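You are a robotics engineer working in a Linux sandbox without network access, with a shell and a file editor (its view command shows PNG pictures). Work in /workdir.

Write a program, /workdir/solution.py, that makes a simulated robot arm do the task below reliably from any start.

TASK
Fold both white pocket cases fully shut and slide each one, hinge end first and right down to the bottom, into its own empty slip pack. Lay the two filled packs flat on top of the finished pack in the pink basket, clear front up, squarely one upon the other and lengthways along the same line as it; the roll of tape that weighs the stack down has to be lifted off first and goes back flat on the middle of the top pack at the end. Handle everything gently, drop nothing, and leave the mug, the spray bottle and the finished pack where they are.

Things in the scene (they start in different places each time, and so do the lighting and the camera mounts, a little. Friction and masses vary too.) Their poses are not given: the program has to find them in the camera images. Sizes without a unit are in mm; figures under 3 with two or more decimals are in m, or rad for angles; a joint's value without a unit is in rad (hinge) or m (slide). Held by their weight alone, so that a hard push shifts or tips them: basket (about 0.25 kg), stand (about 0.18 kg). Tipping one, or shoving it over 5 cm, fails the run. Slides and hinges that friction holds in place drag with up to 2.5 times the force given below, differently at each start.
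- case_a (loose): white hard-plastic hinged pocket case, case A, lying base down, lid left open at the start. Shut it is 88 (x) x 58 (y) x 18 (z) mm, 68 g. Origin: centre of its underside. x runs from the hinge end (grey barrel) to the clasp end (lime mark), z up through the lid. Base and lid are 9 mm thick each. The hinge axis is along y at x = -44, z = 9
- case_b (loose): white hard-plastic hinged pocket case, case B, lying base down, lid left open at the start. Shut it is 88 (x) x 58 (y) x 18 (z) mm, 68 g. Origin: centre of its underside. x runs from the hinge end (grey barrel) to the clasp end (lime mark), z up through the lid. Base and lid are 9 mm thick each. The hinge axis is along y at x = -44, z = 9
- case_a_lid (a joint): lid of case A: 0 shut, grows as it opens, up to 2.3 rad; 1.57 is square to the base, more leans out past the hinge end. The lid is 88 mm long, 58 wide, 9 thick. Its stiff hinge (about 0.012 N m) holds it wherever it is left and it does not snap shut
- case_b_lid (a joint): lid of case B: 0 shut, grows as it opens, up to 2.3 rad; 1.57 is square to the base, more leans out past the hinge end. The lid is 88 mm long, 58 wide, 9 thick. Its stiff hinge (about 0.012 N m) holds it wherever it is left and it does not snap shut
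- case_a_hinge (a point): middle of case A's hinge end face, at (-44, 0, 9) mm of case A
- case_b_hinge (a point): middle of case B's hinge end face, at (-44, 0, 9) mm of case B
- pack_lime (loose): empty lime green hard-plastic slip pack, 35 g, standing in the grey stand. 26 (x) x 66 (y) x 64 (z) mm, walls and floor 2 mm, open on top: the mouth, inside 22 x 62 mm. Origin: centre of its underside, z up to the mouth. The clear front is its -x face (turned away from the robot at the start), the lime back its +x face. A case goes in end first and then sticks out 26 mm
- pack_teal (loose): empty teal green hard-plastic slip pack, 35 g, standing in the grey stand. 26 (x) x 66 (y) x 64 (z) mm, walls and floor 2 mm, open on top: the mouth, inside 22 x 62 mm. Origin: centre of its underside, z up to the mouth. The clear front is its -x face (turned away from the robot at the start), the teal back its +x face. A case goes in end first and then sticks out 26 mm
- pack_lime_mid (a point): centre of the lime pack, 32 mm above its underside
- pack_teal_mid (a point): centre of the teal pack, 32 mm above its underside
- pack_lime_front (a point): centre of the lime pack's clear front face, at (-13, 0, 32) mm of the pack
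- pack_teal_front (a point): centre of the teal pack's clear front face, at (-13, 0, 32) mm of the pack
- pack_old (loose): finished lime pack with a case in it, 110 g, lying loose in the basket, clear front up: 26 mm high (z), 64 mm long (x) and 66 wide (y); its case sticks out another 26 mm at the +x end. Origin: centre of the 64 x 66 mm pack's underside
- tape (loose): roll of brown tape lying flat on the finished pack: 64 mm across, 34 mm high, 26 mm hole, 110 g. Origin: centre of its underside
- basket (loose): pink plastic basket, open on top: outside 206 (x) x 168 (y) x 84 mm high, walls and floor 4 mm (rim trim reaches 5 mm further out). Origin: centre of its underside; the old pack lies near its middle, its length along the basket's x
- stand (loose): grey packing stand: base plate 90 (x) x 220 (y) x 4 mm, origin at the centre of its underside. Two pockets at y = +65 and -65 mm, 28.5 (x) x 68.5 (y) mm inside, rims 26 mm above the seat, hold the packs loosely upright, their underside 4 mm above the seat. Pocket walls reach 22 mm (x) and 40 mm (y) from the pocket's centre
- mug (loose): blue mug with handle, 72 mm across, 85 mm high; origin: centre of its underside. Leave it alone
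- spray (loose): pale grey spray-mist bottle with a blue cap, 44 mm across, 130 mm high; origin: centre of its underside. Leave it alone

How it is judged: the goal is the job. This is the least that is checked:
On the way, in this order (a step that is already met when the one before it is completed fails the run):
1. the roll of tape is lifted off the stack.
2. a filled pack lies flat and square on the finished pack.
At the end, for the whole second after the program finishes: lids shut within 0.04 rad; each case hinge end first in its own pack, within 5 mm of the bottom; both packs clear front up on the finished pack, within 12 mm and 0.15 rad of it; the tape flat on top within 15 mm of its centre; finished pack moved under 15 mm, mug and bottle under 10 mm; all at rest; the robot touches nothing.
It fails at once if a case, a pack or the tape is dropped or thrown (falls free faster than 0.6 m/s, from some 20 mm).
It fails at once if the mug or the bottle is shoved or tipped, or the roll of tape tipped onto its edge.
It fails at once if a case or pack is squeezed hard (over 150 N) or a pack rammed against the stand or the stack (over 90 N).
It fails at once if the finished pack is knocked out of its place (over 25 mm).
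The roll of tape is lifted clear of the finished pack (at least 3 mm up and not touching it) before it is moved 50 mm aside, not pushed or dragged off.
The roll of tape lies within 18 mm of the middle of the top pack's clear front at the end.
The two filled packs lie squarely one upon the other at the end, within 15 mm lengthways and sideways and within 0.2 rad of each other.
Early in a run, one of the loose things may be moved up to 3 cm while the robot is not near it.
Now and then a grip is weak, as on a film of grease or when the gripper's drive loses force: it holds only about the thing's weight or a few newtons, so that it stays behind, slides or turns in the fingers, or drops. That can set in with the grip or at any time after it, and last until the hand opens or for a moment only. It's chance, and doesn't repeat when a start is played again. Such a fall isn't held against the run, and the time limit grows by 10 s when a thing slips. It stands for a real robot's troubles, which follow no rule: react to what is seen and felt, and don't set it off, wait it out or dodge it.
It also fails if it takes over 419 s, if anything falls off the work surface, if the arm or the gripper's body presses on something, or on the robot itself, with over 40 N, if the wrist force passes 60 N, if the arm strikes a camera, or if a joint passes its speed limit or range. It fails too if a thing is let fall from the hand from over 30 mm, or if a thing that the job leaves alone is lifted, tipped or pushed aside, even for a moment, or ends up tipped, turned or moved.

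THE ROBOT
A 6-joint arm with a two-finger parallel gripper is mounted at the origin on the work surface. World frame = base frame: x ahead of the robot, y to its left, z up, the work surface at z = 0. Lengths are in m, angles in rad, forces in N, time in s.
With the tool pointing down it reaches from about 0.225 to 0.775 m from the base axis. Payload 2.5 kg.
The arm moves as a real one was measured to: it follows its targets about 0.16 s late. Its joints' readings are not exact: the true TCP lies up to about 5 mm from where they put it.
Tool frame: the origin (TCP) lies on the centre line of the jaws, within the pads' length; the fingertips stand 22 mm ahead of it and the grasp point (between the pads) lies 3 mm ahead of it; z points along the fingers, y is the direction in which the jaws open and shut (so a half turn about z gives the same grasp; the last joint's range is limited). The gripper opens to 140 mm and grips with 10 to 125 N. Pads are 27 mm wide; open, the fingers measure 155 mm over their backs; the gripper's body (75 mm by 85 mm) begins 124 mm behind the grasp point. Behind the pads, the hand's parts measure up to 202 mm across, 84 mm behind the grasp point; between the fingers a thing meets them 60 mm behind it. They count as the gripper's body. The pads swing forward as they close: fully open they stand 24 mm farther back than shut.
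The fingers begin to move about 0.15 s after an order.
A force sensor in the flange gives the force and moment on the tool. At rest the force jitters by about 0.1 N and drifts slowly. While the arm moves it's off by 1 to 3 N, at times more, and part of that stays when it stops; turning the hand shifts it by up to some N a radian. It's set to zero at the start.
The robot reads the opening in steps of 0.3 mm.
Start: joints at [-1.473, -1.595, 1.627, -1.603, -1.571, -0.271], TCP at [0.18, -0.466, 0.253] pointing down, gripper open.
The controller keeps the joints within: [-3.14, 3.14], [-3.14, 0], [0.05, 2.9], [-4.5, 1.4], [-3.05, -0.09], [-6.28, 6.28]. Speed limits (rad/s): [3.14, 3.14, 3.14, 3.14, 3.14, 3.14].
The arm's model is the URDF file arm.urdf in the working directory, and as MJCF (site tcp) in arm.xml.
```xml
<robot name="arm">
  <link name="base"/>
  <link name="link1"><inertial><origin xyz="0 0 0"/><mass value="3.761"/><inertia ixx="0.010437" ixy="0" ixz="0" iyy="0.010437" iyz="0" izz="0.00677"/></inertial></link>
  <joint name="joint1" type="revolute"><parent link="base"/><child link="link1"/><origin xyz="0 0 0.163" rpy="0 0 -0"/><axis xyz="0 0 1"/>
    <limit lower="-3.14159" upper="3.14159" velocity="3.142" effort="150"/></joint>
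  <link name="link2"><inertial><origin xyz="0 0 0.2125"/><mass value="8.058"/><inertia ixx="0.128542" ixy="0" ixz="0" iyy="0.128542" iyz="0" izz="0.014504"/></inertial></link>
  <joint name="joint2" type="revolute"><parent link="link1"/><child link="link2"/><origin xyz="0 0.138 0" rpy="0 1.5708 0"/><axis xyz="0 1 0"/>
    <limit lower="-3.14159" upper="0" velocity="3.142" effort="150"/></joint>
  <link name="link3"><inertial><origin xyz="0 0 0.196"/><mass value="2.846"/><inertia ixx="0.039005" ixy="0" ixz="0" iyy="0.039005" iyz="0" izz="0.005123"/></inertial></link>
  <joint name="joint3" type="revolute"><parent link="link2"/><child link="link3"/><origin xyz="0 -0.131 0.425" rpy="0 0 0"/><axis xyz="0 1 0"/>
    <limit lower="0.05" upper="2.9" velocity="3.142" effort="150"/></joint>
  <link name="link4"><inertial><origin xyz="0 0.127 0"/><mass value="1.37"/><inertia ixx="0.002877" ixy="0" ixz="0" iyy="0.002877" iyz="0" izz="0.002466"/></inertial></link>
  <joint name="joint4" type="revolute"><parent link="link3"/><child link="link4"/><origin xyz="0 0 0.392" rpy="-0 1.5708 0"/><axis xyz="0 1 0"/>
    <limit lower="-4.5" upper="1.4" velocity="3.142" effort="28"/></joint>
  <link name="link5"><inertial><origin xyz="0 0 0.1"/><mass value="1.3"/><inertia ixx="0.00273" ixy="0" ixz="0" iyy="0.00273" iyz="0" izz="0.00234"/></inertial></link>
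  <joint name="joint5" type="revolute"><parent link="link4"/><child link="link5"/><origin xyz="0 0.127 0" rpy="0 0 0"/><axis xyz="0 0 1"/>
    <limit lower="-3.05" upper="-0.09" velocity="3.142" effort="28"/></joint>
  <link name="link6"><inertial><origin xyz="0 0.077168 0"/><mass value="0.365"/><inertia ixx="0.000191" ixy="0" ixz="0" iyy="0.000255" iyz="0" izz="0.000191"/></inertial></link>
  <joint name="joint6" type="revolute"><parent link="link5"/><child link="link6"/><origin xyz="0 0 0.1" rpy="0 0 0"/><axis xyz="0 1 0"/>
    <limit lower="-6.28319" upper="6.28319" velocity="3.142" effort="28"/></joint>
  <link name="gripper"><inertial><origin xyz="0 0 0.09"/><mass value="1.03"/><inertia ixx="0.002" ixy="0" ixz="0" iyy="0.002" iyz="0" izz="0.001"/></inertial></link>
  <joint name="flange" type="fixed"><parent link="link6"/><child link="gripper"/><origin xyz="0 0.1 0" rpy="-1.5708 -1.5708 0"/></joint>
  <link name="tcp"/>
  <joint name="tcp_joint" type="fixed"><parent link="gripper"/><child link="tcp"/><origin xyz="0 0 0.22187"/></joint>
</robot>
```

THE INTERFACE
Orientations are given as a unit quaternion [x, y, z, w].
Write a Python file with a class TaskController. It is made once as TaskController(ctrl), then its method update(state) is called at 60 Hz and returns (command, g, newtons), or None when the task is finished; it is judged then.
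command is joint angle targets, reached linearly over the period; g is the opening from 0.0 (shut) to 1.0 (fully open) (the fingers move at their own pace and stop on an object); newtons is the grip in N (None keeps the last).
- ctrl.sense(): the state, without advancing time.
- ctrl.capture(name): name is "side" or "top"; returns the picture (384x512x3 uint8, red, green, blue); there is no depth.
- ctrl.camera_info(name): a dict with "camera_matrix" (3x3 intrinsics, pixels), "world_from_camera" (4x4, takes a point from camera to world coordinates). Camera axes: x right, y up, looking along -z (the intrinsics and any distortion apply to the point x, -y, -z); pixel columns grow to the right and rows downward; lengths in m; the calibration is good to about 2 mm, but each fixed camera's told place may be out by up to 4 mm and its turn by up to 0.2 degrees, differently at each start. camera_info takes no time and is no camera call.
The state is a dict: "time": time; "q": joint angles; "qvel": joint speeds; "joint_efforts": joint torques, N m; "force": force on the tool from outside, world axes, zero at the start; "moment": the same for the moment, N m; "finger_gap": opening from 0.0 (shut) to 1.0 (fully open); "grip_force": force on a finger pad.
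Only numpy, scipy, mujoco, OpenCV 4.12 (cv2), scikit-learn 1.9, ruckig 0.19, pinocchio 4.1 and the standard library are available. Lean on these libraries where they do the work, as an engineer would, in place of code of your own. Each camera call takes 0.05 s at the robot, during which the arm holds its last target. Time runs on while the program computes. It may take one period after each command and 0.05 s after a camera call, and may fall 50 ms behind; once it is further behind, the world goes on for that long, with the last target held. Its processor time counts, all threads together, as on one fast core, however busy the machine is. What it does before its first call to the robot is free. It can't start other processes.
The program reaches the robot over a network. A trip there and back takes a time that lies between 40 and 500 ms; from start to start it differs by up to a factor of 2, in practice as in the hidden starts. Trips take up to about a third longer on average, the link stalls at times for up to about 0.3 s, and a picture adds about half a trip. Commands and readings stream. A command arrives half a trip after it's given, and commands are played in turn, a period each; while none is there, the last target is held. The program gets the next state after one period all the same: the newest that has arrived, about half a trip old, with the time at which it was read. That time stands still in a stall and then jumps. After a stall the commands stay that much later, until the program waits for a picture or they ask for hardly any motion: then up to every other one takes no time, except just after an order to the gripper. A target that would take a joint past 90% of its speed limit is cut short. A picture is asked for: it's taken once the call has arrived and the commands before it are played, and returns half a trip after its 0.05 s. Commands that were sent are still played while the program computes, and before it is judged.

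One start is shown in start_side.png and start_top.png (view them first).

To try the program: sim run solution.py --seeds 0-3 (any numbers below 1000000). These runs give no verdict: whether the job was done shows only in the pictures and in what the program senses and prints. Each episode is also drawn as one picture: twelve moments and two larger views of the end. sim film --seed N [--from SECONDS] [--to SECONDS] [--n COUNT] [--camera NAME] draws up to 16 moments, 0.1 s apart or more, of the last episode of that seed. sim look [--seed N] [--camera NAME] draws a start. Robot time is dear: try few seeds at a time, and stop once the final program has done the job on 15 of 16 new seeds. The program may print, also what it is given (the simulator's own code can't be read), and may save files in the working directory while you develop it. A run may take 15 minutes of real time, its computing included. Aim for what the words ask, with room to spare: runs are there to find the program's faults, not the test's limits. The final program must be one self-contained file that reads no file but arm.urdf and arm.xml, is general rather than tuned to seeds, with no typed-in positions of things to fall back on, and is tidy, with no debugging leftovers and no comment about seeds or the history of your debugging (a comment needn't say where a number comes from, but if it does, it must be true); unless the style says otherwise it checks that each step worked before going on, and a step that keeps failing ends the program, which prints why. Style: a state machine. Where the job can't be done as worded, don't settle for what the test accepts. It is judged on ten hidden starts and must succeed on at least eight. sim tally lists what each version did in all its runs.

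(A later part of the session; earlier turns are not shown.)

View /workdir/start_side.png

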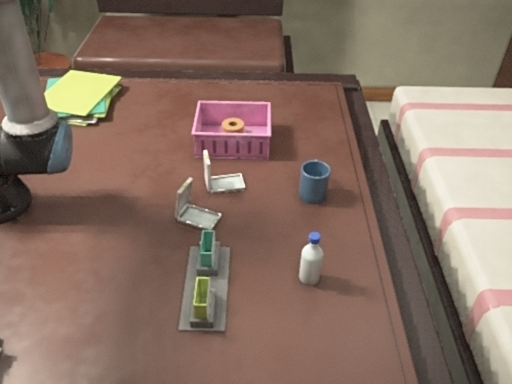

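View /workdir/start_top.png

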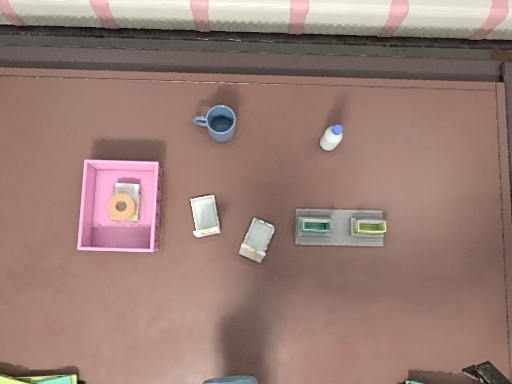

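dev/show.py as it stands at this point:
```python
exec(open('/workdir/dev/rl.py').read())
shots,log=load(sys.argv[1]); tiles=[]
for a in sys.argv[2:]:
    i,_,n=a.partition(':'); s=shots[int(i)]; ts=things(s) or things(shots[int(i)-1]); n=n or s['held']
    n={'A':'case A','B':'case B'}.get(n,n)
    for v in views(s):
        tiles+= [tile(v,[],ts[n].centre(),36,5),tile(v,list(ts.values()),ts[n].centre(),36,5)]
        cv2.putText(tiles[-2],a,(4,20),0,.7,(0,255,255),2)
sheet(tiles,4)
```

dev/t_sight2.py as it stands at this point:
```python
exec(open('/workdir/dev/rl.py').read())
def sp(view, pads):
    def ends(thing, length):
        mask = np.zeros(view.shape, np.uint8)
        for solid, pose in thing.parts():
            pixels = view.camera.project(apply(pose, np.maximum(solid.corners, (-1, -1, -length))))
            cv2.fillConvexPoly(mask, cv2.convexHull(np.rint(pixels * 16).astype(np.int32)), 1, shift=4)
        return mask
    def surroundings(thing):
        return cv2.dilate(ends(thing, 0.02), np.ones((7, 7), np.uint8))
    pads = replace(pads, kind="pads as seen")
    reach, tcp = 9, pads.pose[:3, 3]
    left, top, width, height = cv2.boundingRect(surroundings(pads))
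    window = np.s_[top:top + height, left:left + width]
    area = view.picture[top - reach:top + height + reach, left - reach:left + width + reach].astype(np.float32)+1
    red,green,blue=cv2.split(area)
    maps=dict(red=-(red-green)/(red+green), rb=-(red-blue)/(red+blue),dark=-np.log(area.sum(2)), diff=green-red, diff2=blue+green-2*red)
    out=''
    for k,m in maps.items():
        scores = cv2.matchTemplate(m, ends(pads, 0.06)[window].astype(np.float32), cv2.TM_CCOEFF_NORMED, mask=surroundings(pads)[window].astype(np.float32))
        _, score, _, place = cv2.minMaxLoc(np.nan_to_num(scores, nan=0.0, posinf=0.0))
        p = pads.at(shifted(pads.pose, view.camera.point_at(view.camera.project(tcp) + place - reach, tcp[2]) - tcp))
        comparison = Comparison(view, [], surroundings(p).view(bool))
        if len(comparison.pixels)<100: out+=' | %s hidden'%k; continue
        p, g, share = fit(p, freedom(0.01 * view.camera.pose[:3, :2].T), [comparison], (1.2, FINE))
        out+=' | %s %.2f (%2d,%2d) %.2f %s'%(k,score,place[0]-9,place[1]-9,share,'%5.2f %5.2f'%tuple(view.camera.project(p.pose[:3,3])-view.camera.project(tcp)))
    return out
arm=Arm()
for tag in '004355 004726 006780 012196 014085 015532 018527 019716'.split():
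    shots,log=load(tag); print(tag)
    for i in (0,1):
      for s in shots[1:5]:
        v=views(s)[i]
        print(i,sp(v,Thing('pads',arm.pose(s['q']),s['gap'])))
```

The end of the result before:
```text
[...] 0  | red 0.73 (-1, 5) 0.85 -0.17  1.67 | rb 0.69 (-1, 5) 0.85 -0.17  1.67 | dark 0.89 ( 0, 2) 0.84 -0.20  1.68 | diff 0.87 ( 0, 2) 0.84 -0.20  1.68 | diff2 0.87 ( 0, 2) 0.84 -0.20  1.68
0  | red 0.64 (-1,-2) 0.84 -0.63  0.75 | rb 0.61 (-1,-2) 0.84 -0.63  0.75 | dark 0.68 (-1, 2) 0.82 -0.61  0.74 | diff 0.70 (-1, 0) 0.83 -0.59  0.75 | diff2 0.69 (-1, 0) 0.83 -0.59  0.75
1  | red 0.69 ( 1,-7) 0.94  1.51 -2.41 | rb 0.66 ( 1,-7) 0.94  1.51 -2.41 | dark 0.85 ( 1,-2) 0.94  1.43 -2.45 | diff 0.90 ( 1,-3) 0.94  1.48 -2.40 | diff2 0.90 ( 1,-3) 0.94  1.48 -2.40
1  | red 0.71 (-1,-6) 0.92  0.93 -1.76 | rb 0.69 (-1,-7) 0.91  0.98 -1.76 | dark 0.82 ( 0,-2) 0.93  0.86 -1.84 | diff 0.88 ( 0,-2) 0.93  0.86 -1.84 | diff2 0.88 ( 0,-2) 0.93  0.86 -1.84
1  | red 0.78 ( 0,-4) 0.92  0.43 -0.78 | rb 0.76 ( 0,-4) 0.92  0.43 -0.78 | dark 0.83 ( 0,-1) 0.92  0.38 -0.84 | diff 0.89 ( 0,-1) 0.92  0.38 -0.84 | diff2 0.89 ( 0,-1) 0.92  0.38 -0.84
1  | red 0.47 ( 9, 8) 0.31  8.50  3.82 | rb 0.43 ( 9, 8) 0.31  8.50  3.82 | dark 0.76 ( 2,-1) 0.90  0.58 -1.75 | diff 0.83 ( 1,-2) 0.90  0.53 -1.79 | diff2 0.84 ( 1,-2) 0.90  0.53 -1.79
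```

```bash
cd /workdir && cat dev/show.py; ls *.log /tmp/*.log 2>/dev/null | head -30; OMP_NUM_THREADS=1 python - <<'EOF'
exec(open('/workdir/dev/rl.py').read())
for tag in '004726 006780 012196 014085 015532 018527 019716'.split():
    shots,log=load(tag)
    print(tag,[(i,s['held'],len(s['views'])) for i,s in enumerate(shots) if 'held' in s])
EOF
```

```text
exec(open('/workdir/dev/rl.py').read())
shots,log=load(sys.argv[1]); tiles=[]
for a in sys.argv[2:]:
    i,_,n=a.partition(':'); s=shots[int(i)]; ts=things(s) or things(shots[int(i)-1]); n=n or s['held']
    n={'A':'case A','B':'case B'}.get(n,n)
    for v in views(s):
        tiles+= [tile(v,[],ts[n].centre(),36,5),tile(v,list(ts.values()),ts[n].centre(),36,5)]
        cv2.putText(tiles[-2],a,(4,20),0,.7,(0,255,255),2)
sheet(tiles,4)
/tmp/my_0.log
/tmp/my_1.log
/tmp/my_10.log
/tmp/my_11.log
/tmp/my_12.log
/tmp/my_13.log
/tmp/my_14.log
/tmp/my_15.log
/tmp/my_16.log
/tmp/my_17.log
/tmp/my_18.log
/tmp/my_19.log
/tmp/my_2.log
/tmp/my_20.log
/tmp/my_201.log
/tmp/my_202.log
/tmp/my_203.log
/tmp/my_204.log
/tmp/my_205.log
/tmp/my_206.log
/tmp/my_207.log
/tmp/my_208.log
/tmp/my_209.log
/tmp/my_21.log
/tmp/my_210.log
/tmp/my_211.log
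/tmp/my_212.log
/tmp/my_213.log
/tmp/my_214.log
/tmp/my_215.log
004726 [(7, 'tape', 1), (8, 'tape', 1), (17, 'case A', 2), (20, 'case A', 2), (21, 'case A', 2), (24, 'case B', 1), (25, 'case B', 2), (26, 'case B', 2), (29, 'teal', 2), (30, 'teal', 2), (33, 'teal', 1), (34, 'teal', 1), (37, 'lime', 2), (38, 'lime', 2), (41, 'lime', 1), (42, 'lime', 1), (45, 'tape', 1), (46, 'tape', 1)]
006780 [(7, 'tape', 1), (8, 'tape', 1), (17, 'case A', 1), (18, 'case A', 2), (21, 'case B', 2), (22, 'case B', 2), (23, 'case B', 2), (26, 'lime', 2), (27, 'lime', 2), (30, 'lime', 1), (31, 'lime', 1), (34, 'teal', 2), (37, 'teal', 2), (38, 'teal', 2), (41, 'teal', 1), (42, 'teal', 1), (45, 'tape', 1), (46, 'tape', 1)]
012196 [(7, 'tape', 1), (8, 'tape', 1), (17, 'case A', 1), (18, 'case A', 1), (21, 'case A', 2), (22, 'case A', 2), (23, 'case A', 2), (26, 'case B', 2), (27, 'case B', 2), (30, 'teal', 2), (31, 'teal', 2), (34, 'teal', 1), (35, 'teal', 1), (38, 'lime', 2), (39, 'lime', 2), (42, 'lime', 1), (43, 'lime', 1), (46, 'tape', 1), (47, 'tape', 1)]
014085 [(7, 'tape', 1), (8, 'tape', 1), (17, 'case A', 1), (18, 'case A', 2), (21, 'case B', 2), (22, 'case B', 2), (25, 'lime', 2), (26, 'lime', 2), (29, 'lime', 1), (30, 'lime', 1), (33, 'teal', 2), (34, 'teal', 2), (37, 'teal', 1), (38, 'teal', 1), (41, 'tape', 1), (44, 'tape', 1)]
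015532 [(7, 'tape', 1), (8, 'tape', 1), (17, 'case A', 2), (18, 'case A', 2), (23, 'case B', 1), (24, 'case B', 2), (25, 'case B', 2), (28, 'lime', 2), (29, 'lime', 2), (32, 'lime', 1), (33, 'lime', 1), (36, 'teal', 2), (37, 'teal', 2), (40, 'teal', 1), (41, 'teal', 1), (44, 'tape', 1), (45, 'tape', 1)]
018527 [(7, 'tape', 1), (8, 'tape', 1), (17, 'case A', 1), (18, 'case A', 1), (21, 'case A', 2), (22, 'case A', 2), (25, 'case B', 2), (26, 'case B', 2), (29, 'lime', 2), (30, 'lime', 2), (33, 'lime', 1), (34, 'lime', 1), (37, 'teal', 2), (38, 'teal', 2), (41, 'teal', 1), (42, 'teal', 1), (45, 'tape', 1), (46, 'tape', 1)]
019716 [(7, 'tape', 1), (8, 'tape', 1), (17, 'case A', 2), (18, 'case A', 2), (19, 'case A', 2), (22, 'case B', 1), (23, 'case B', 2), (26, 'lime', 2), (27, 'lime', 2), (30, 'lime', 1), (31, 'lime', 1), (34, 'teal', 2), (35, 'teal', 2), (38, 'teal', 1), (39, 'teal', 1), (42, 'tape', 1), (43, 'tape', 1)]
```

```bash
cd /workdir && OMP_NUM_THREADS=1 python - <<'EOF'
exec(open('/workdir/dev/rl.py').read())
tiles=[]
for tag,idx in (('014085',(7,8,41,44)),('004726',(7,8,45,46)),('015532',(7,8,44,45))):
    shots,log=load(tag)
    for i in idx:
        s=shots[i]; v=views(s)[0]; b=things(s,'before')['tape']; a=things(s)['tape']
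        tiles.append(tile(v,[],b.centre(),32,4)); tiles.append(tile(v,[a],b.centre(),32,4))
sheet(tiles,8)
EOF
```

View /workdir/pics/z1.png

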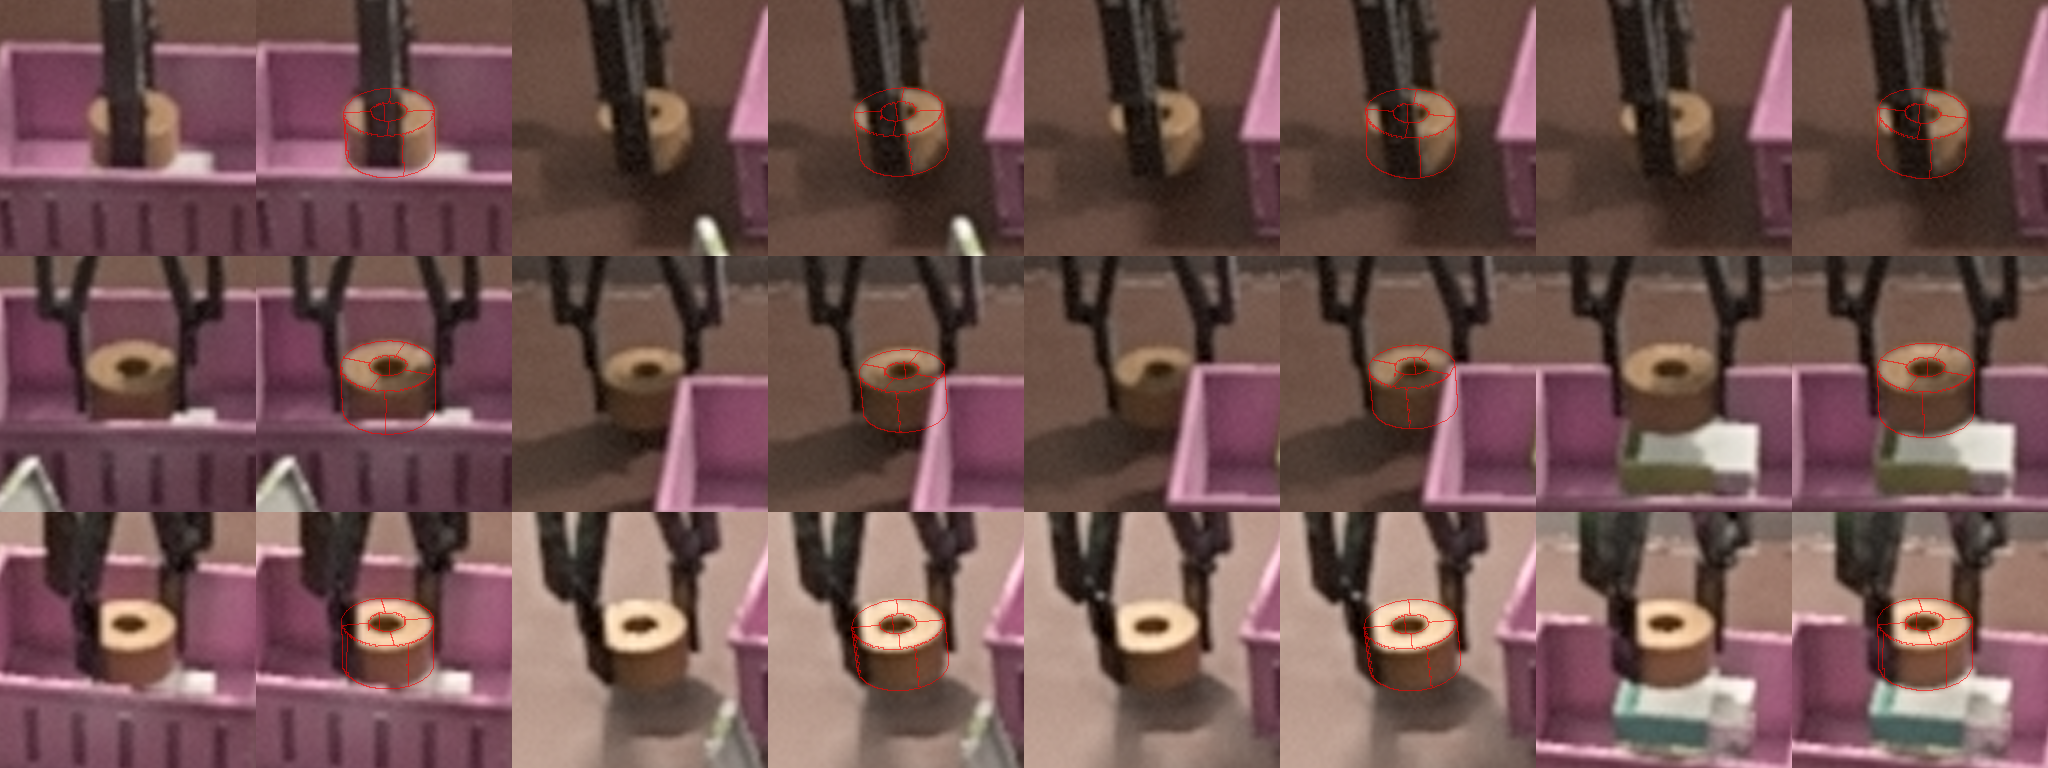

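```bash
cd /workdir && cat > dev/t_insp.py <<'EOF'
exec(open('/workdir/dev/rl.py').read())
arm=Arm()
for tag in sys.argv[1:]:
    shots,log=load(tag); print(tag)
    for i,s in enumerate(shots):
        if 'held' not in s: continue
        name=s['held']; b=things(s,'before'); thing=b.pop(name); pads=things(s)['pads']; vs=views(s)
        tool=pads.pose; jaw=tool[:3,1]; level=np.cross(jaw,Z)
        shifts=[5*MM*np.cross(jaw,level)]
        if len(vs)>1 or abs(level@vs[0].camera.pose[:3,2])<0.4: shifts.append(5*MM*level)
        ctx=[o for o in b.values() if o.distance(thing.centre())<0.13]+[pads]
        seen=best_fit([thing],freedom(shifts,[0.1*jaw]),vs,ctx)
        only=best_fit([thing],freedom(shifts),vs,ctx)
        st=best_fit([thing],freedom([1e-6*X]),vs,ctx)
        print('  %2d %-7s v%d diff %5.1f centre %4.1f rot %.2f share %.2f | shift only %.2f %4.1f | still %.2f  ratio %.2f  jaw.view %.2f'%(i,name,len(vs),difference(seen.thing,thing)*1e3,np.linalg.norm(seen.thing.centre()-thing.centre())*1e3,np.linalg.norm(turn_vector(seen.thing.pose[:3,:3]@thing.pose[:3,:3].T)),seen.share,only.share,difference(only.thing,thing)*1e3,st.share,(1-seen.share)/(1-st.share),abs(jaw@vs[-1].camera.pose[:3,2])))
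EOF
for t in "004726 006780" "012196 014085" "015532 018527" 019716; do OMP_NUM_THREADS=1 python dev/t_insp.py $t > /tmp/i_${t%% *}.txt & done; wait; cat /tmp/i_*.txt
```

```text
004726
   7 tape    v1 diff   1.3 centre  1.1 rot 0.01 share 0.72 | shift only 0.72  1.0 | still 0.70  ratio 0.93  jaw.view 0.00
   8 tape    v1 diff   2.7 centre  1.8 rot 0.03 share 0.57 | shift only 0.56  1.9 | still 0.51  ratio 0.87  jaw.view 0.00
  17 case A  v2 diff   8.5 centre  6.0 rot 0.06 share 0.84 | shift only 0.83  6.7 | still 0.62  ratio 0.42  jaw.view 0.71
  20 case A  v2 diff   2.4 centre  1.8 rot 0.01 share 0.87 | shift only 0.86  1.7 | still 0.84  ratio 0.83  jaw.view 0.72
  21 case A  v2 diff   2.1 centre  1.6 rot 0.01 share 0.77 | shift only 0.76  1.4 | still 0.71  ratio 0.81  jaw.view 0.75
  24 case B  v1 diff   2.7 centre  2.0 rot 0.01 share 0.80 | shift only 0.80  1.9 | still 0.72  ratio 0.69  jaw.view 0.74
  25 case B  v2 diff   2.6 centre  2.5 rot 0.00 share 0.81 | shift only 0.81  2.5 | still 0.71  ratio 0.65  jaw.view 0.75
  26 case B  v2 diff   0.3 centre  0.3 rot 0.00 share 0.84 | shift only 0.84  0.3 | still 0.84  ratio 0.99  jaw.view 0.75
  29 teal    v2 diff   1.3 centre  0.8 rot 0.01 share 0.79 | shift only 0.78  0.8 | still 0.77  ratio 0.95  jaw.view 0.75
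  30 teal    v2 diff   7.2 centre  4.0 rot 0.06 share 0.77 | shift only 0.77  3.0 | still 0.73  ratio 0.85  jaw.view 0.75
  33 teal    v1 diff   4.0 centre  3.8 rot 0.00 share 0.73 | shift only 0.73  3.9 | still 0.56  ratio 0.62  jaw.view 0.75
  34 teal    v1 diff   6.9 centre  6.6 rot 0.01 share 0.76 | shift only 0.75  6.7 | still 0.28  ratio 0.34  jaw.view 0.75
  37 lime    v2 diff   2.1 centre  1.2 rot 0.02 share 0.71 | shift only 0.70  0.4 | still 0.69  ratio 0.93  jaw.view 0.75
  38 lime    v2 diff   4.0 centre  2.9 rot 0.02 share 0.78 | shift only 0.78  2.7 | still 0.75  ratio 0.87  jaw.view 0.75
  41 lime    v1 diff   1.2 centre  1.1 rot 0.00 share 0.73 | shift only 0.73  1.2 | still 0.71  ratio 0.91  jaw.view 0.75
  42 lime    v1 diff   3.2 centre  2.7 rot 0.01 share 0.72 | shift only 0.72  2.9 | still 0.59  ratio 0.68  jaw.view 0.75
  45 tape    v1 diff   4.2 centre  2.4 rot 0.05 share 0.55 | shift only 0.52  2.6 | still 0.44  ratio 0.81  jaw.view 0.00
  46 tape    v1 diff   1.6 centre  0.7 rot 0.02 share 0.74 | shift only 0.73  0.5 | still 0.72  ratio 0.93  jaw.view 0.00
006780
   7 tape    v1 diff   1.0 centre  0.9 rot 0.00 share 0.86 | shift only 0.86  1.0 | still 0.84  ratio 0.87  jaw.view 0.06
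   8 tape    v1 diff   1.3 centre  1.0 rot 0.01 share 0.81 | shift only 0.81  1.1 | still 0.76  ratio 0.80  jaw.view 0.06
  17 case A  v1 diff   1.9 centre  1.1 rot 0.02 share 0.63 | shift only 0.63  1.1 | still 0.60  ratio 0.93  jaw.view 0.73
  18 case A  v2 diff   0.6 centre  0.6 rot 0.00 share 0.71 | shift only 0.71  0.6 | still 0.70  ratio 0.98  jaw.view 0.75
  21 case B  v2 diff   1.2 centre  0.6 rot 0.01 share 0.84 | shift only 0.84  0.4 | still 0.83  ratio 0.96  jaw.view 0.69
  22 case B  v2 diff  11.8 centre  7.0 rot 0.11 share 0.76 | shift only 0.55  2.6 | still 0.33  ratio 0.35  jaw.view 0.75
  23 case B  v2 diff   0.7 centre  0.5 rot 0.01 share 0.71 | shift only 0.71  0.6 | still 0.70  ratio 0.97  jaw.view 0.75
  26 lime    v2 diff   0.8 centre  0.5 rot 0.01 share 0.72 | shift only 0.72  0.2 | still 0.72  ratio 1.00  jaw.view 0.75
  27 lime    v2 diff   3.7 centre  1.8 rot 0.04 share 0.70 | shift only 0.70  1.1 | still 0.68  ratio 0.95  jaw.view 0.75
  30 lime    v1 diff   1.7 centre  1.4 rot 0.01 share 0.56 | shift only 0.56  1.6 | still 0.53  ratio 0.93  jaw.view 0.75
  31 lime    v1 diff   2.2 centre  1.8 rot 0.01 share 0.69 | shift only 0.69  1.7 | still 0.66  ratio 0.89  jaw.view 0.75
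  34 teal    v2 diff   9.7 centre  9.5 rot 0.01 share 0.57 | shift only 0.58  9.7 | still 0.44  ratio 0.76  jaw.view 0.75
  37 teal    v2 diff   0.9 centre  0.5 rot 0.01 share 0.71 | shift only 0.71  0.5 | still 0.71  ratio 0.98  jaw.view 0.75
  38 teal    v2 diff   5.6 centre  2.3 rot 0.06 share 0.69 | shift only 0.68  1.3 | still 0.67  ratio 0.94  jaw.view 0.75
  41 teal    v1 diff   2.0 centre  1.5 rot 0.01 share 0.59 | shift only 0.58  1.7 | still 0.54  ratio 0.91  jaw.view 0.75
  42 teal    v1 diff   2.6 centre  1.7 rot 0.03 share 0.66 | shift only 0.65  1.6 | still 0.62  ratio 0.89  jaw.view 0.75
  45 tape    v1 diff   1.0 centre  0.9 rot 0.00 share 0.81 | shift only 0.81  0.9 | still 0.78  ratio 0.87  jaw.view 0.06
  46 tape    v1 diff   0.5 centre  0.3 rot 0.00 share 0.79 | shift only 0.80  0.4 | still 0.80  ratio 1.03  jaw.view 0.06
012196
   7 tape    v1 diff   1.9 centre  1.6 rot 0.01 share 0.75 | shift only 0.75  1.5 | still 0.70  ratio 0.82  jaw.view 0.46
   8 tape    v1 diff   2.4 centre  2.2 rot 0.00 share 0.58 | shift only 0.58  2.2 | still 0.48  ratio 0.81  jaw.view 0.46
  17 case A  v1 diff   3.3 centre  2.6 rot 0.02 share 0.77 | shift only 0.77  2.5 | still 0.69  ratio 0.73  jaw.view 0.70
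  18 case A  v1 diff   2.3 centre  2.1 rot 0.00 share 0.72 | shift only 0.72  2.0 | still 0.64  ratio 0.79  jaw.view 0.73
  21 case A  v2 diff   2.3 centre  2.0 rot 0.01 share 0.80 | shift only 0.80  1.9 | still 0.77  ratio 0.86  jaw.view 0.73
  22 case A  v2 diff   2.7 centre  2.7 rot 0.00 share 0.78 | shift only 0.78  2.7 | still 0.62  ratio 0.58  jaw.view 0.73
  23 case A  v2 diff   0.1 centre  0.1 rot 0.00 share 0.75 | shift only 0.75  0.1 | still 0.75  ratio 1.00  jaw.view 0.73
  26 case B  v2 diff   2.8 centre  2.3 rot 0.01 share 0.80 | shift only 0.80  2.2 | still 0.74  ratio 0.78  jaw.view 0.73
  27 case B  v2 diff   2.4 centre  2.4 rot 0.00 share 0.78 | shift only 0.78  2.4 | still 0.68  ratio 0.68  jaw.view 0.73
  30 teal    v2 diff   1.2 centre  1.0 rot 0.01 share 0.77 | shift only 0.76  1.0 | still 0.76  ratio 0.95  jaw.view 0.73
  31 teal    v2 diff   4.9 centre  3.5 rot 0.03 share 0.72 | shift only 0.72  3.3 | still 0.66  ratio 0.83  jaw.view 0.73
  34 teal    v1 diff   3.8 centre  3.0 rot 0.02 share 0.75 | shift only 0.74  3.3 | still 0.63  ratio 0.68  jaw.view 0.73
  35 teal    v1 diff   2.7 centre  2.5 rot 0.00 share 0.83 | shift only 0.83  2.5 | still 0.74  ratio 0.67  jaw.view 0.72
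  38 lime    v2 diff   1.9 centre  1.2 rot 0.02 share 0.75 | shift only 0.74  1.0 | still 0.73  ratio 0.95  jaw.view 0.73
  39 lime    v2 diff   5.5 centre  4.0 rot 0.03 share 0.72 | shift only 0.72  4.0 | still 0.64  ratio 0.79  jaw.view 0.73
  42 lime    v1 diff   3.9 centre  3.0 rot 0.02 share 0.74 | shift only 0.74  3.2 | still 0.62  ratio 0.67  jaw.view 0.73
  43 lime    v1 diff   1.9 centre  1.7 rot 0.00 share 0.77 | shift only 0.76  1.6 | still 0.73  ratio 0.86  jaw.view 0.72
  46 tape    v1 diff   3.1 centre  2.5 rot 0.02 share 0.58 | shift only 0.58  2.5 | still 0.45  ratio 0.76  jaw.view 0.46
  47 tape    v1 diff   8.6 centre  2.2 rot 0.16 share 0.68 | shift only 0.63  0.9 | still 0.62  ratio 0.85  jaw.view 0.46
014085
   7 tape    v1 diff   1.7 centre  0.3 rot 0.03 share 0.74 | shift only 0.74  0.3 | still 0.74  ratio 0.99  jaw.view 0.75
   8 tape    v1 diff   7.6 centre  1.7 rot 0.15 share 0.77 | shift only 0.74  1.2 | still 0.72  ratio 0.81  jaw.view 0.75
  17 case A  v1 diff   1.9 centre  1.6 rot 0.01 share 0.80 | shift only 0.80  1.6 | still 0.77  ratio 0.87  jaw.view 0.72
  18 case A  v2 diff   0.8 centre  0.7 rot 0.00 share 0.69 | shift only 0.69  0.7 | still 0.68  ratio 0.99  jaw.view 0.75
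  21 case B  v2 diff   1.2 centre  1.1 rot 0.00 share 0.83 | shift only 0.83  1.2 | still 0.82  ratio 0.91  jaw.view 0.73
  22 case B  v2 diff   0.8 centre  0.7 rot 0.00 share 0.82 | shift only 0.82  0.8 | still 0.80  ratio 0.93  jaw.view 0.75
  25 lime    v2 diff   0.7 centre  0.5 rot 0.00 share 0.73 | shift only 0.73  0.5 | still 0.74  ratio 1.01  jaw.view 0.75
  26 lime    v2 diff   2.9 centre  1.3 rot 0.03 share 0.82 | shift only 0.82  1.4 | still 0.81  ratio 0.91  jaw.view 0.75
  29 lime    v1 diff   2.2 centre  1.1 rot 0.02 share 0.82 | shift only 0.82  1.3 | still 0.79  ratio 0.85  jaw.view 0.75
  30 lime    v1 diff   1.4 centre  1.4 rot 0.00 share 0.79 | shift only 0.77  1.3 | still 0.76  ratio 0.87  jaw.view 0.75
  33 teal    v2 diff   1.3 centre  0.6 rot 0.02 share 0.72 | shift only 0.72  0.2 | still 0.72  ratio 1.00  jaw.view 0.75
  34 teal    v2 diff   3.5 centre  2.1 rot 0.03 share 0.82 | shift only 0.82  2.1 | still 0.79  ratio 0.83  jaw.view 0.75
  37 teal    v1 diff   2.3 centre  1.4 rot 0.02 share 0.82 | shift only 0.82  1.5 | still 0.78  ratio 0.83  jaw.view 0.75
  38 teal    v1 diff   1.6 centre  1.3 rot 0.01 share 0.78 | shift only 0.79  1.0 | still 0.79  ratio 1.04  jaw.view 0.75
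  41 tape    v1 diff   7.5 centre  2.0 rot 0.14 share 0.76 | shift only 0.74  1.9 | still 0.69  ratio 0.75  jaw.view 0.75
  44 tape    v1 diff   7.5 centre  1.8 rot 0.15 share 0.76 | shift only 0.73  1.8 | still 0.68  ratio 0.74  jaw.view 0.75
015532
   7 tape    v1 diff   3.0 centre  2.4 rot 0.02 share 0.85 | shift only 0.84  2.2 | still 0.72  ratio 0.54  jaw.view 0.45
   8 tape    v1 diff   1.5 centre  1.3 rot 0.01 share 0.79 | shift only 0.79  1.2 | still 0.75  ratio 0.83  jaw.view 0.45
  17 case A  v2 diff   2.8 centre  2.0 rot 0.02 share 0.83 | shift only 0.83  1.9 | still 0.79  ratio 0.81  jaw.view 0.76
  18 case A  v2 diff   2.4 centre  2.3 rot 0.01 share 0.61 | shift only 0.60  2.3 | still 0.56  ratio 0.89  jaw.view 0.76
  23 case B  v1 diff   4.8 centre  4.1 rot 0.02 share 0.64 | shift only 0.63  3.8 | still 0.40  ratio 0.60  jaw.view 0.71
  24 case B  v2 diff   3.4 centre  3.2 rot 0.01 share 0.63 | shift only 0.63  3.3 | still 0.55  ratio 0.80  jaw.view 0.76
  25 case B  v2 diff   0.2 centre  0.1 rot 0.00 share 0.68 | shift only 0.68  0.2 | still 0.67  ratio 0.99  jaw.view 0.76
  28 lime    v2 diff   1.6 centre  1.5 rot 0.00 share 0.72 | shift only 0.72  1.5 | still 0.71  ratio 0.95  jaw.view 0.76
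  29 lime    v2 diff   4.7 centre  4.1 rot 0.01 share 0.73 | shift only 0.73  4.0 | still 0.65  ratio 0.77  jaw.view 0.75
  32 lime    v1 diff   5.5 centre  3.9 rot 0.03 share 0.70 | shift only 0.70  4.6 | still 0.47  ratio 0.56  jaw.view 0.75
  33 lime    v1 diff   3.4 centre  2.8 rot 0.02 share 0.64 | shift only 0.64  2.9 | still 0.56  ratio 0.82  jaw.view 0.76
  36 teal    v2 diff   2.6 centre  2.4 rot 0.01 share 0.61 | shift only 0.60  2.5 | still 0.57  ratio 0.91  jaw.view 0.76
  37 teal    v2 diff   4.3 centre  3.3 rot 0.02 share 0.71 | shift only 0.71  3.1 | still 0.65  ratio 0.84  jaw.view 0.75
  40 teal    v1 diff   4.6 centre  4.3 rot 0.01 share 0.74 | shift only 0.74  4.4 | still 0.51  ratio 0.54  jaw.view 0.75
  41 teal    v1 diff   2.3 centre  2.1 rot 0.00 share 0.68 | shift only 0.68  2.2 | still 0.59  ratio 0.79  jaw.view 0.76
  44 tape    v1 diff   2.6 centre  1.9 rot 0.02 share 0.78 | shift only 0.78  1.6 | still 0.69  ratio 0.72  jaw.view 0.45
  45 tape    v1 diff   2.9 centre  2.0 rot 0.02 share 0.76 | shift only 0.76  1.7 | still 0.67  ratio 0.71  jaw.view 0.45
018527
   7 tape    v1 diff   5.5 centre  2.0 rot 0.10 share 0.58 | shift only 0.56  2.3 | still 0.53  ratio 0.88  jaw.view 0.74
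   8 tape    v1 diff   3.1 centre  1.3 rot 0.04 share 0.72 | shift only 0.72  1.4 | still 0.69  ratio 0.89  jaw.view 0.74
  17 case A  v1 diff   2.0 centre  1.2 rot 0.02 share 0.87 | shift only 0.87  1.1 | still 0.85  ratio 0.85  jaw.view 0.72
  18 case A  v1 diff   1.2 centre  0.7 rot 0.01 share 0.91 | shift only 0.91  0.7 | still 0.90  ratio 0.88  jaw.view 0.75
  21 case A  v2 diff   0.4 centre  0.3 rot 0.00 share 0.87 | shift only 0.87  0.3 | still 0.87  ratio 1.00  jaw.view 0.75
  22 case A  v2 diff   1.3 centre  1.1 rot 0.01 share 0.51 | shift only 0.51  1.2 | still 0.48  ratio 0.94  jaw.view 0.75
  25 case B  v2 diff   0.4 centre  0.4 rot 0.00 share 0.84 | shift only 0.84  0.4 | still 0.83  ratio 0.95  jaw.view 0.75
  26 case B  v2 diff   2.2 centre  2.0 rot 0.00 share 0.72 | shift only 0.71  2.1 | still 0.55  ratio 0.63  jaw.view 0.75
  29 lime    v2 diff   1.2 centre  0.8 rot 0.01 share 0.75 | shift only 0.74  0.6 | still 0.74  ratio 0.97  jaw.view 0.75
  30 lime    v2 diff   1.8 centre  1.7 rot 0.00 share 0.82 | shift only 0.82  1.7 | still 0.80  ratio 0.90  jaw.view 0.74
  33 lime    v1 diff   1.7 centre  1.5 rot 0.00 share 0.83 | shift only 0.83  1.5 | still 0.81  ratio 0.86  jaw.view 0.74
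  34 lime    v1 diff   3.9 centre  3.5 rot 0.01 share 0.69 | shift only 0.69  3.4 | still 0.60  ratio 0.77  jaw.view 0.74
  37 teal    v2 diff   0.5 centre  0.3 rot 0.01 share 0.70 | shift only 0.69  0.5 | still 0.70  ratio 0.99  jaw.view 0.75
  38 teal    v2 diff   3.2 centre  2.6 rot 0.01 share 0.80 | shift only 0.81  2.4 | still 0.77  ratio 0.83  jaw.view 0.74
  41 teal    v1 diff   2.2 centre  1.9 rot 0.01 share 0.83 | shift only 0.83  1.9 | still 0.80  ratio 0.82  jaw.view 0.74
  42 teal    v1 diff   3.4 centre  2.2 rot 0.03 share 0.64 | shift only 0.63  2.5 | still 0.58  ratio 0.86  jaw.view 0.74
  45 tape    v1 diff   5.2 centre  2.8 rot 0.06 share 0.70 | shift only 0.70  2.7 | still 0.62  ratio 0.79  jaw.view 0.74
  46 tape    v1 diff   3.5 centre  2.7 rot 0.03 share 0.58 | shift only 0.58  2.6 | still 0.52  ratio 0.87  jaw.view 0.74
019716
   7 tape    v1 diff   2.5 centre  2.4 rot 0.00 share 0.68 | shift only 0.69  2.4 | still 0.59  ratio 0.78  jaw.view 0.50
   8 tape    v1 diff   2.2 centre  2.0 rot 0.00 share 0.81 | shift only 0.80  2.0 | still 0.71  ratio 0.67  jaw.view 0.50
  17 case A  v2 diff   1.1 centre  1.1 rot 0.00 share 0.89 | shift only 0.89  1.1 | still 0.88  ratio 0.90  jaw.view 0.75
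  18 case A  v2 diff   5.2 centre  2.8 rot 0.05 share 0.74 | shift only 0.69  0.7 | still 0.66  ratio 0.76  jaw.view 0.76
  19 case A  v2 diff   0.7 centre  0.6 rot 0.00 share 0.66 | shift only 0.66  0.5 | still 0.65  ratio 0.98  jaw.view 0.76
  22 case B  v1 diff   0.6 centre  0.3 rot 0.01 share 0.86 | shift only 0.86  0.2 | still 0.85  ratio 0.96  jaw.view 0.74
  23 case B  v2 diff   1.2 centre  0.7 rot 0.01 share 0.73 | shift only 0.73  0.4 | still 0.72  ratio 0.97  jaw.view 0.76
  26 lime    v2 diff   2.0 centre  1.2 rot 0.02 share 0.78 | shift only 0.75  0.6 | still 0.75  ratio 0.88  jaw.view 0.76
  27 lime    v2 diff   1.4 centre  1.0 rot 0.01 share 0.85 | shift only 0.84  0.9 | still 0.83  ratio 0.93  jaw.view 0.75
  30 lime    v1 diff   1.6 centre  1.5 rot 0.00 share 0.85 | shift only 0.85  1.6 | still 0.81  ratio 0.80  jaw.view 0.75
  31 lime    v1 diff   2.9 centre  2.0 rot 0.02 share 0.69 | shift only 0.68  1.6 | still 0.65  ratio 0.88  jaw.view 0.76
  34 teal    v2 diff   1.9 centre  1.2 rot 0.02 share 0.69 | shift only 0.68  0.6 | still 0.68  ratio 0.96  jaw.view 0.76
  35 teal    v2 diff   1.9 centre  1.3 rot 0.01 share 0.83 | shift only 0.83  1.3 | still 0.81  ratio 0.91  jaw.view 0.75
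  38 teal    v1 diff   1.7 centre  1.7 rot 0.00 share 0.84 | shift only 0.84  1.7 | still 0.81  ratio 0.84  jaw.view 0.75
  39 teal    v1 diff   1.1 centre  1.1 rot 0.00 share 0.67 | shift only 0.67  1.0 | still 0.67  ratio 0.98  jaw.view 0.76
  42 tape    v1 diff   2.2 centre  2.0 rot 0.00 share 0.83 | shift only 0.82  2.0 | still 0.72  ratio 0.61  jaw.view 0.50
  43 tape    v1 diff   3.0 centre  0.9 rot 0.05 share 0.67 | shift only 0.66  0.6 | still 0.65  ratio 0.95  jaw.view 0.50
```

```bash
cd /workdir && cat > dev/t_grip.py <<'EOF'
exec(open('/workdir/dev/rl.py').read())
rows=[]
for tag in sys.argv[1:]:
    shots,log=load(tag)
    img=np.full((260,1900,3),255,np.uint8); t=log[:,0]; x=(t*5.5).astype(int)
    for col,c,sc in ((5,(0,0,255),5),(4,(255,0,0),2.5)):
        cv2.polylines(img,[np.c_[x,250-log[:,col]*sc].astype(np.int32)],False,c)
    cv2.polylines(img,[np.c_[x,250-np.linalg.norm(log[:,1:4],axis=1)*5].astype(np.int32)],False,(0,150,0))
    for i,s in enumerate(shots):
        if 'held' in s: cv2.putText(img,str(i),(int(s['t']*5.5)-8,15),0,.4,(0,0,0)); cv2.line(img,(int(s['t']*5.5),20),(int(s['t']*5.5),40),(0,0,0))
    cv2.putText(img,tag,(0,15),0,.5,(0,0,0)); rows.append(img)
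cv2.imwrite('/workdir/pics/z1.png',np.vstack(rows))
EOF
OMP_NUM_THREADS=1 python dev/t_grip.py 006780 019716 014085 004726 015532
```

View /workdir/pics/z1.png

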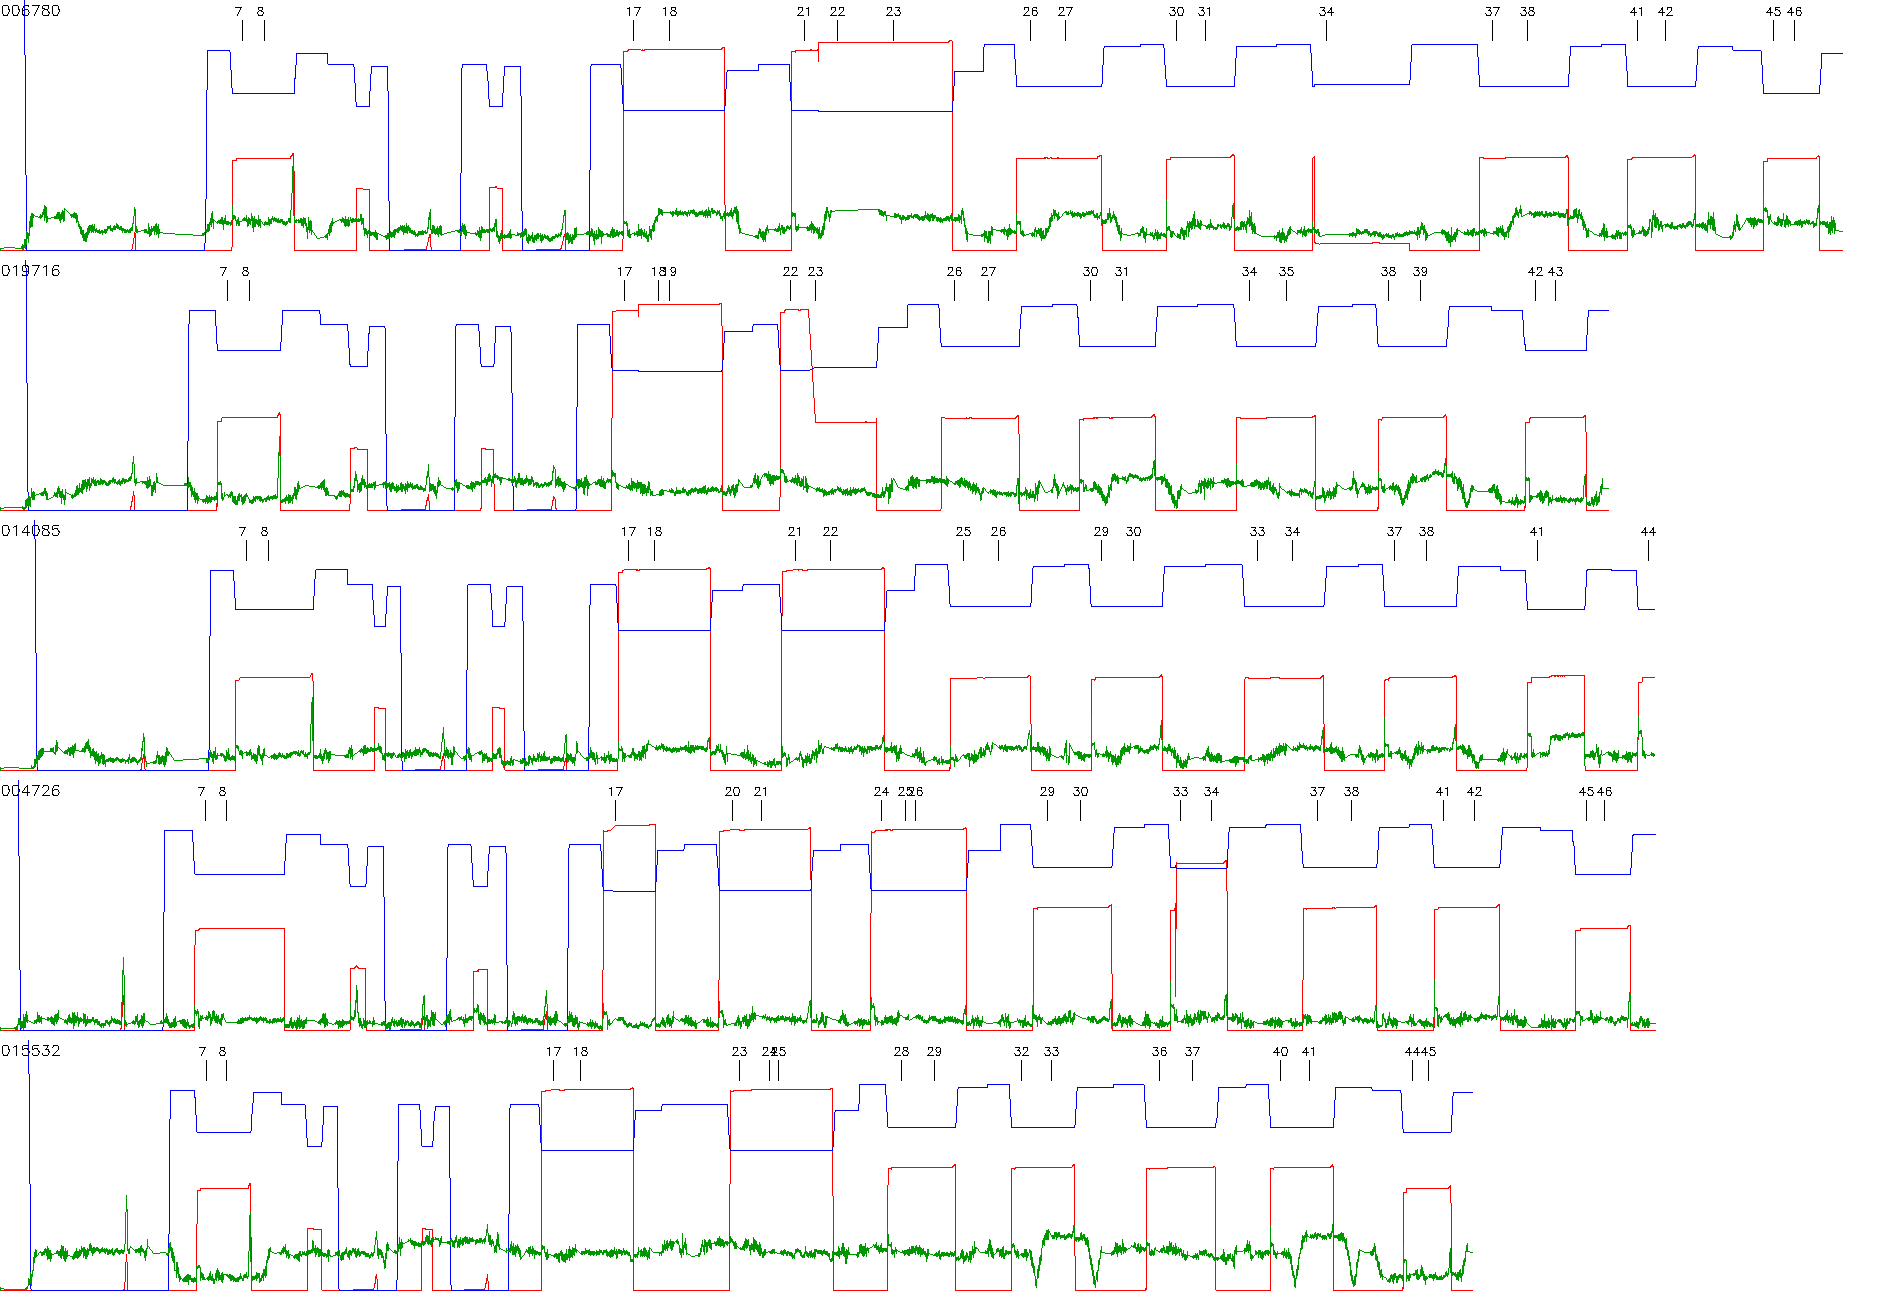

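```bash
cd /workdir && OMP_NUM_THREADS=1 python - <<'EOF'
exec(open('/workdir/dev/rl.py').read())
arm=Arm()
for tag in ('006780','019716'):
    shots,log=load(tag); arm.offsets=shots[8]['off']; t0=shots[8]['t']
    w=log[(log[:,0]>t0)&(log[:,0]<t0+8)]
    k=np.argmax(np.linalg.norm(w[:,1:4],axis=1))
    for r in w[max(k-150,0):k+40:6]:
        print(tag,'%.2f'%r[0],r[1:4].round(1),'gap %.1f gf %.0f cmd %.1f z %.2f cz %.2f'%(r[4],r[5],r[6],arm.pose(r[7:13])[2,3]*1e3,arm.pose(r[13:19])[2,3]*1e3))
EOF
```

```text
006780 50.77 [ 0.7 -5.8 -0.7] gap 62.4 gf 18 cmd 58.0 z 26.06 cz 25.48
006780 50.92 [ 0.1 -5.6 -1.1] gap 62.4 gf 18 cmd 58.0 z 25.78 cz 25.21
006780 51.02 [ 0.6 -5.9 -1.4] gap 62.4 gf 18 cmd 58.0 z 25.71 cz 25.12
006780 51.10 [ 0.5 -5.9 -1.3] gap 62.4 gf 18 cmd 58.0 z 25.68 cz 25.06
006780 51.22 [ 0.6 -5.5 -0.9] gap 62.4 gf 18 cmd 58.0 z 25.57 cz 25.03
006780 51.30 [ 0.8 -5.7 -1. ] gap 62.4 gf 18 cmd 58.0 z 25.45 cz 24.85
006780 51.38 [ 0.8 -5.1 -1.3] gap 62.4 gf 18 cmd 58.0 z 25.24 cz 24.67
006780 51.51 [ 0.6 -5.4 -1.3] gap 62.4 gf 18 cmd 58.0 z 25.06 cz 24.47
006780 51.61 [ 0.7 -5.2 -1.1] gap 62.4 gf 18 cmd 58.0 z 25.00 cz 24.41
006780 51.70 [ 0.7 -5.5 -1.3] gap 62.4 gf 18 cmd 58.0 z 24.92 cz 24.34
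006780 51.82 [ 0.7 -5.2 -1.3] gap 62.4 gf 18 cmd 58.0 z 24.77 cz 24.19
006780 51.92 [ 0.5 -5.1 -0.8] gap 62.4 gf 18 cmd 58.0 z 24.56 cz 23.99
006780 52.02 [ 0.7 -4.9 -1.1] gap 62.4 gf 18 cmd 58.0 z 24.41 cz 23.84
006780 52.12 [ 0.2 -5.2 -0.8] gap 62.4 gf 18 cmd 58.0 z 24.34 cz 23.76
006780 52.22 [ 0.4 -5.4 -0.7] gap 62.4 gf 18 cmd 58.0 z 24.23 cz 23.67
006780 52.33 [ 0.6 -5.5 -1.3] gap 62.4 gf 18 cmd 58.0 z 24.08 cz 23.50
006780 52.41 [ 0.1 -5.6 -0.9] gap 62.4 gf 18 cmd 58.0 z 23.93 cz 23.36
006780 52.52 [ 0.7 -6.1 -1.1] gap 62.4 gf 18 cmd 58.0 z 23.82 cz 23.24
006780 52.61 [ 0.5 -5.9 -1. ] gap 62.4 gf 18 cmd 58.0 z 23.73 cz 23.14
006780 52.71 [ 0.6 -5.9 -1.1] gap 62.4 gf 18 cmd 58.0 z 23.60 cz 23.03
006780 52.82 [ 0.3 -5.8 -0.4] gap 62.4 gf 18 cmd 58.0 z 23.47 cz 22.87
006780 52.88 [-0.6 -6.4  2.1] gap 62.4 gf 19 cmd 58.0 z 23.41 cz 22.82
006780 53.03 [-2.7 -7.1  6.1] gap 62.4 gf 19 cmd 65.0 z 23.37 cz 23.42
006780 53.12 [-3.5 -8.2  8.4] gap 62.4 gf 19 cmd 68.8 z 23.34 cz 23.42
006780 53.18 [-4.3 -8.2 10.2] gap 62.4 gf 19 cmd 72.7 z 23.33 cz 23.42
006780 53.33 [-5.8 -9.  13.7] gap 62.4 gf 19 cmd 76.5 z 23.30 cz 23.42
006780 53.42 [-2.6 -7.4  5.4] gap 62.4 gf 19 cmd 78.4 z 23.35 cz 23.42
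006780 53.52 [ 0.5 -5.7  0.7] gap 64.8 gf 0 cmd 78.4 z 23.34 cz 23.42
006780 53.62 [ 0.1 -5.4  0.6] gap 68.6 gf 0 cmd 78.4 z 23.39 cz 23.42
006780 53.71 [ 0.5 -5.6  0.2] gap 69.9 gf 0 cmd 78.4 z 23.40 cz 23.42
006780 53.81 [ 0.6 -5.4  0.7] gap 73.8 gf 0 cmd 78.4 z 23.42 cz 23.42
006780 53.89 [ 0.5 -5.7  0.7] gap 76.9 gf 0 cmd 78.4 z 23.40 cz 23.42
019716 48.38 [-2.1  0.8 -0.6] gap 63.7 gf 18 cmd 58.0 z 26.41 cz 25.82
019716 48.47 [-1.7  0.5 -0.6] gap 63.7 gf 18 cmd 58.0 z 26.37 cz 25.78
019716 48.57 [-2.1  0.8 -0.5] gap 63.7 gf 18 cmd 58.0 z 26.22 cz 25.66
019716 48.67 [-2.1  1.2 -0.8] gap 63.7 gf 18 cmd 58.0 z 26.07 cz 25.51
019716 48.75 [-2.1  0.8 -0.7] gap 63.7 gf 18 cmd 58.0 z 25.90 cz 25.34
019716 48.88 [-1.7  0.8 -0.9] gap 63.7 gf 18 cmd 58.0 z 25.75 cz 25.16
019716 48.90 [-1.9  0.3 -1.1] gap 63.7 gf 18 cmd 58.0 z 25.73 cz 25.13
019716 49.05 [-1.8  0.9 -1.5] gap 63.7 gf 18 cmd 58.0 z 25.52 cz 24.98
019716 49.16 [-2.   0.7 -1.3] gap 63.7 gf 18 cmd 58.0 z 25.35 cz 24.79
019716 49.26 [-1.7  0.5 -1.4] gap 63.7 gf 18 cmd 58.0 z 25.19 cz 24.62
019716 49.37 [-1.7  0.6 -1.4] gap 63.7 gf 18 cmd 58.0 z 25.08 cz 24.50
019716 49.45 [-1.9  0.6 -1.8] gap 63.7 gf 18 cmd 58.0 z 25.00 cz 24.41
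019716 49.58 [-1.7  0.  -1.2] gap 63.7 gf 18 cmd 58.0 z 24.77 cz 24.23
019716 49.67 [-1.5  0.3 -1.6] gap 63.7 gf 18 cmd 58.0 z 24.62 cz 24.06
019716 49.78 [-2.1  0.2 -1.7] gap 63.7 gf 18 cmd 58.0 z 24.47 cz 23.92
019716 49.85 [-2.1  0.8 -1.5] gap 63.7 gf 18 cmd 58.0 z 24.44 cz 23.84
019716 49.90 [-2.4  0.7 -1.5] gap 63.7 gf 18 cmd 58.0 z 24.40 cz 23.81
019716 50.07 [-1.9  0.8 -1.6] gap 63.7 gf 18 cmd 58.0 z 24.08 cz 23.55
019716 50.17 [-2.   0.8 -1.6] gap 63.7 gf 18 cmd 58.0 z 23.88 cz 23.32
019716 50.24 [-1.7  0.7 -1.4] gap 63.7 gf 18 cmd 58.0 z 23.80 cz 23.20
019716 50.33 [-1.6  0.7 -1.7] gap 63.7 gf 18 cmd 58.0 z 23.78 cz 23.18
019716 50.48 [-3.   0.1  2.7] gap 63.7 gf 19 cmd 58.0 z 23.63 cz 23.08
019716 50.57 [-4.6 -0.9  5.8] gap 63.7 gf 19 cmd 66.3 z 23.57 cz 23.64
019716 50.67 [-6.3 -1.9  9.1] gap 63.7 gf 19 cmd 70.1 z 23.55 cz 23.64
019716 50.77 [-6.6 -2.  10.4] gap 63.7 gf 19 cmd 74.0 z 23.53 cz 23.64
019716 50.88 [-7.3 -2.4 12.4] gap 63.7 gf 19 cmd 77.8 z 23.49 cz 23.64
019716 50.95 [-5.1 -1.3  5.4] gap 63.7 gf 19 cmd 79.7 z 23.58 cz 23.64
019716 51.08 [-1.8  0.7 -0.3] gap 66.6 gf 0 cmd 79.7 z 23.59 cz 23.64
019716 51.17 [-1.5  1.  -0.4] gap 70.2 gf 0 cmd 79.7 z 23.63 cz 23.64
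019716 51.28 [-1.3  0.9 -0.3] gap 74.3 gf 0 cmd 79.7 z 23.63 cz 23.64
019716 51.38 [-1.5  0.6 -0.6] gap 78.2 gf 0 cmd 79.7 z 23.65 cz 23.64
019716 51.45 [-1.4  1.  -0.5] gap 79.7 gf 0 cmd 79.7 z 23.65 cz 23.82
```

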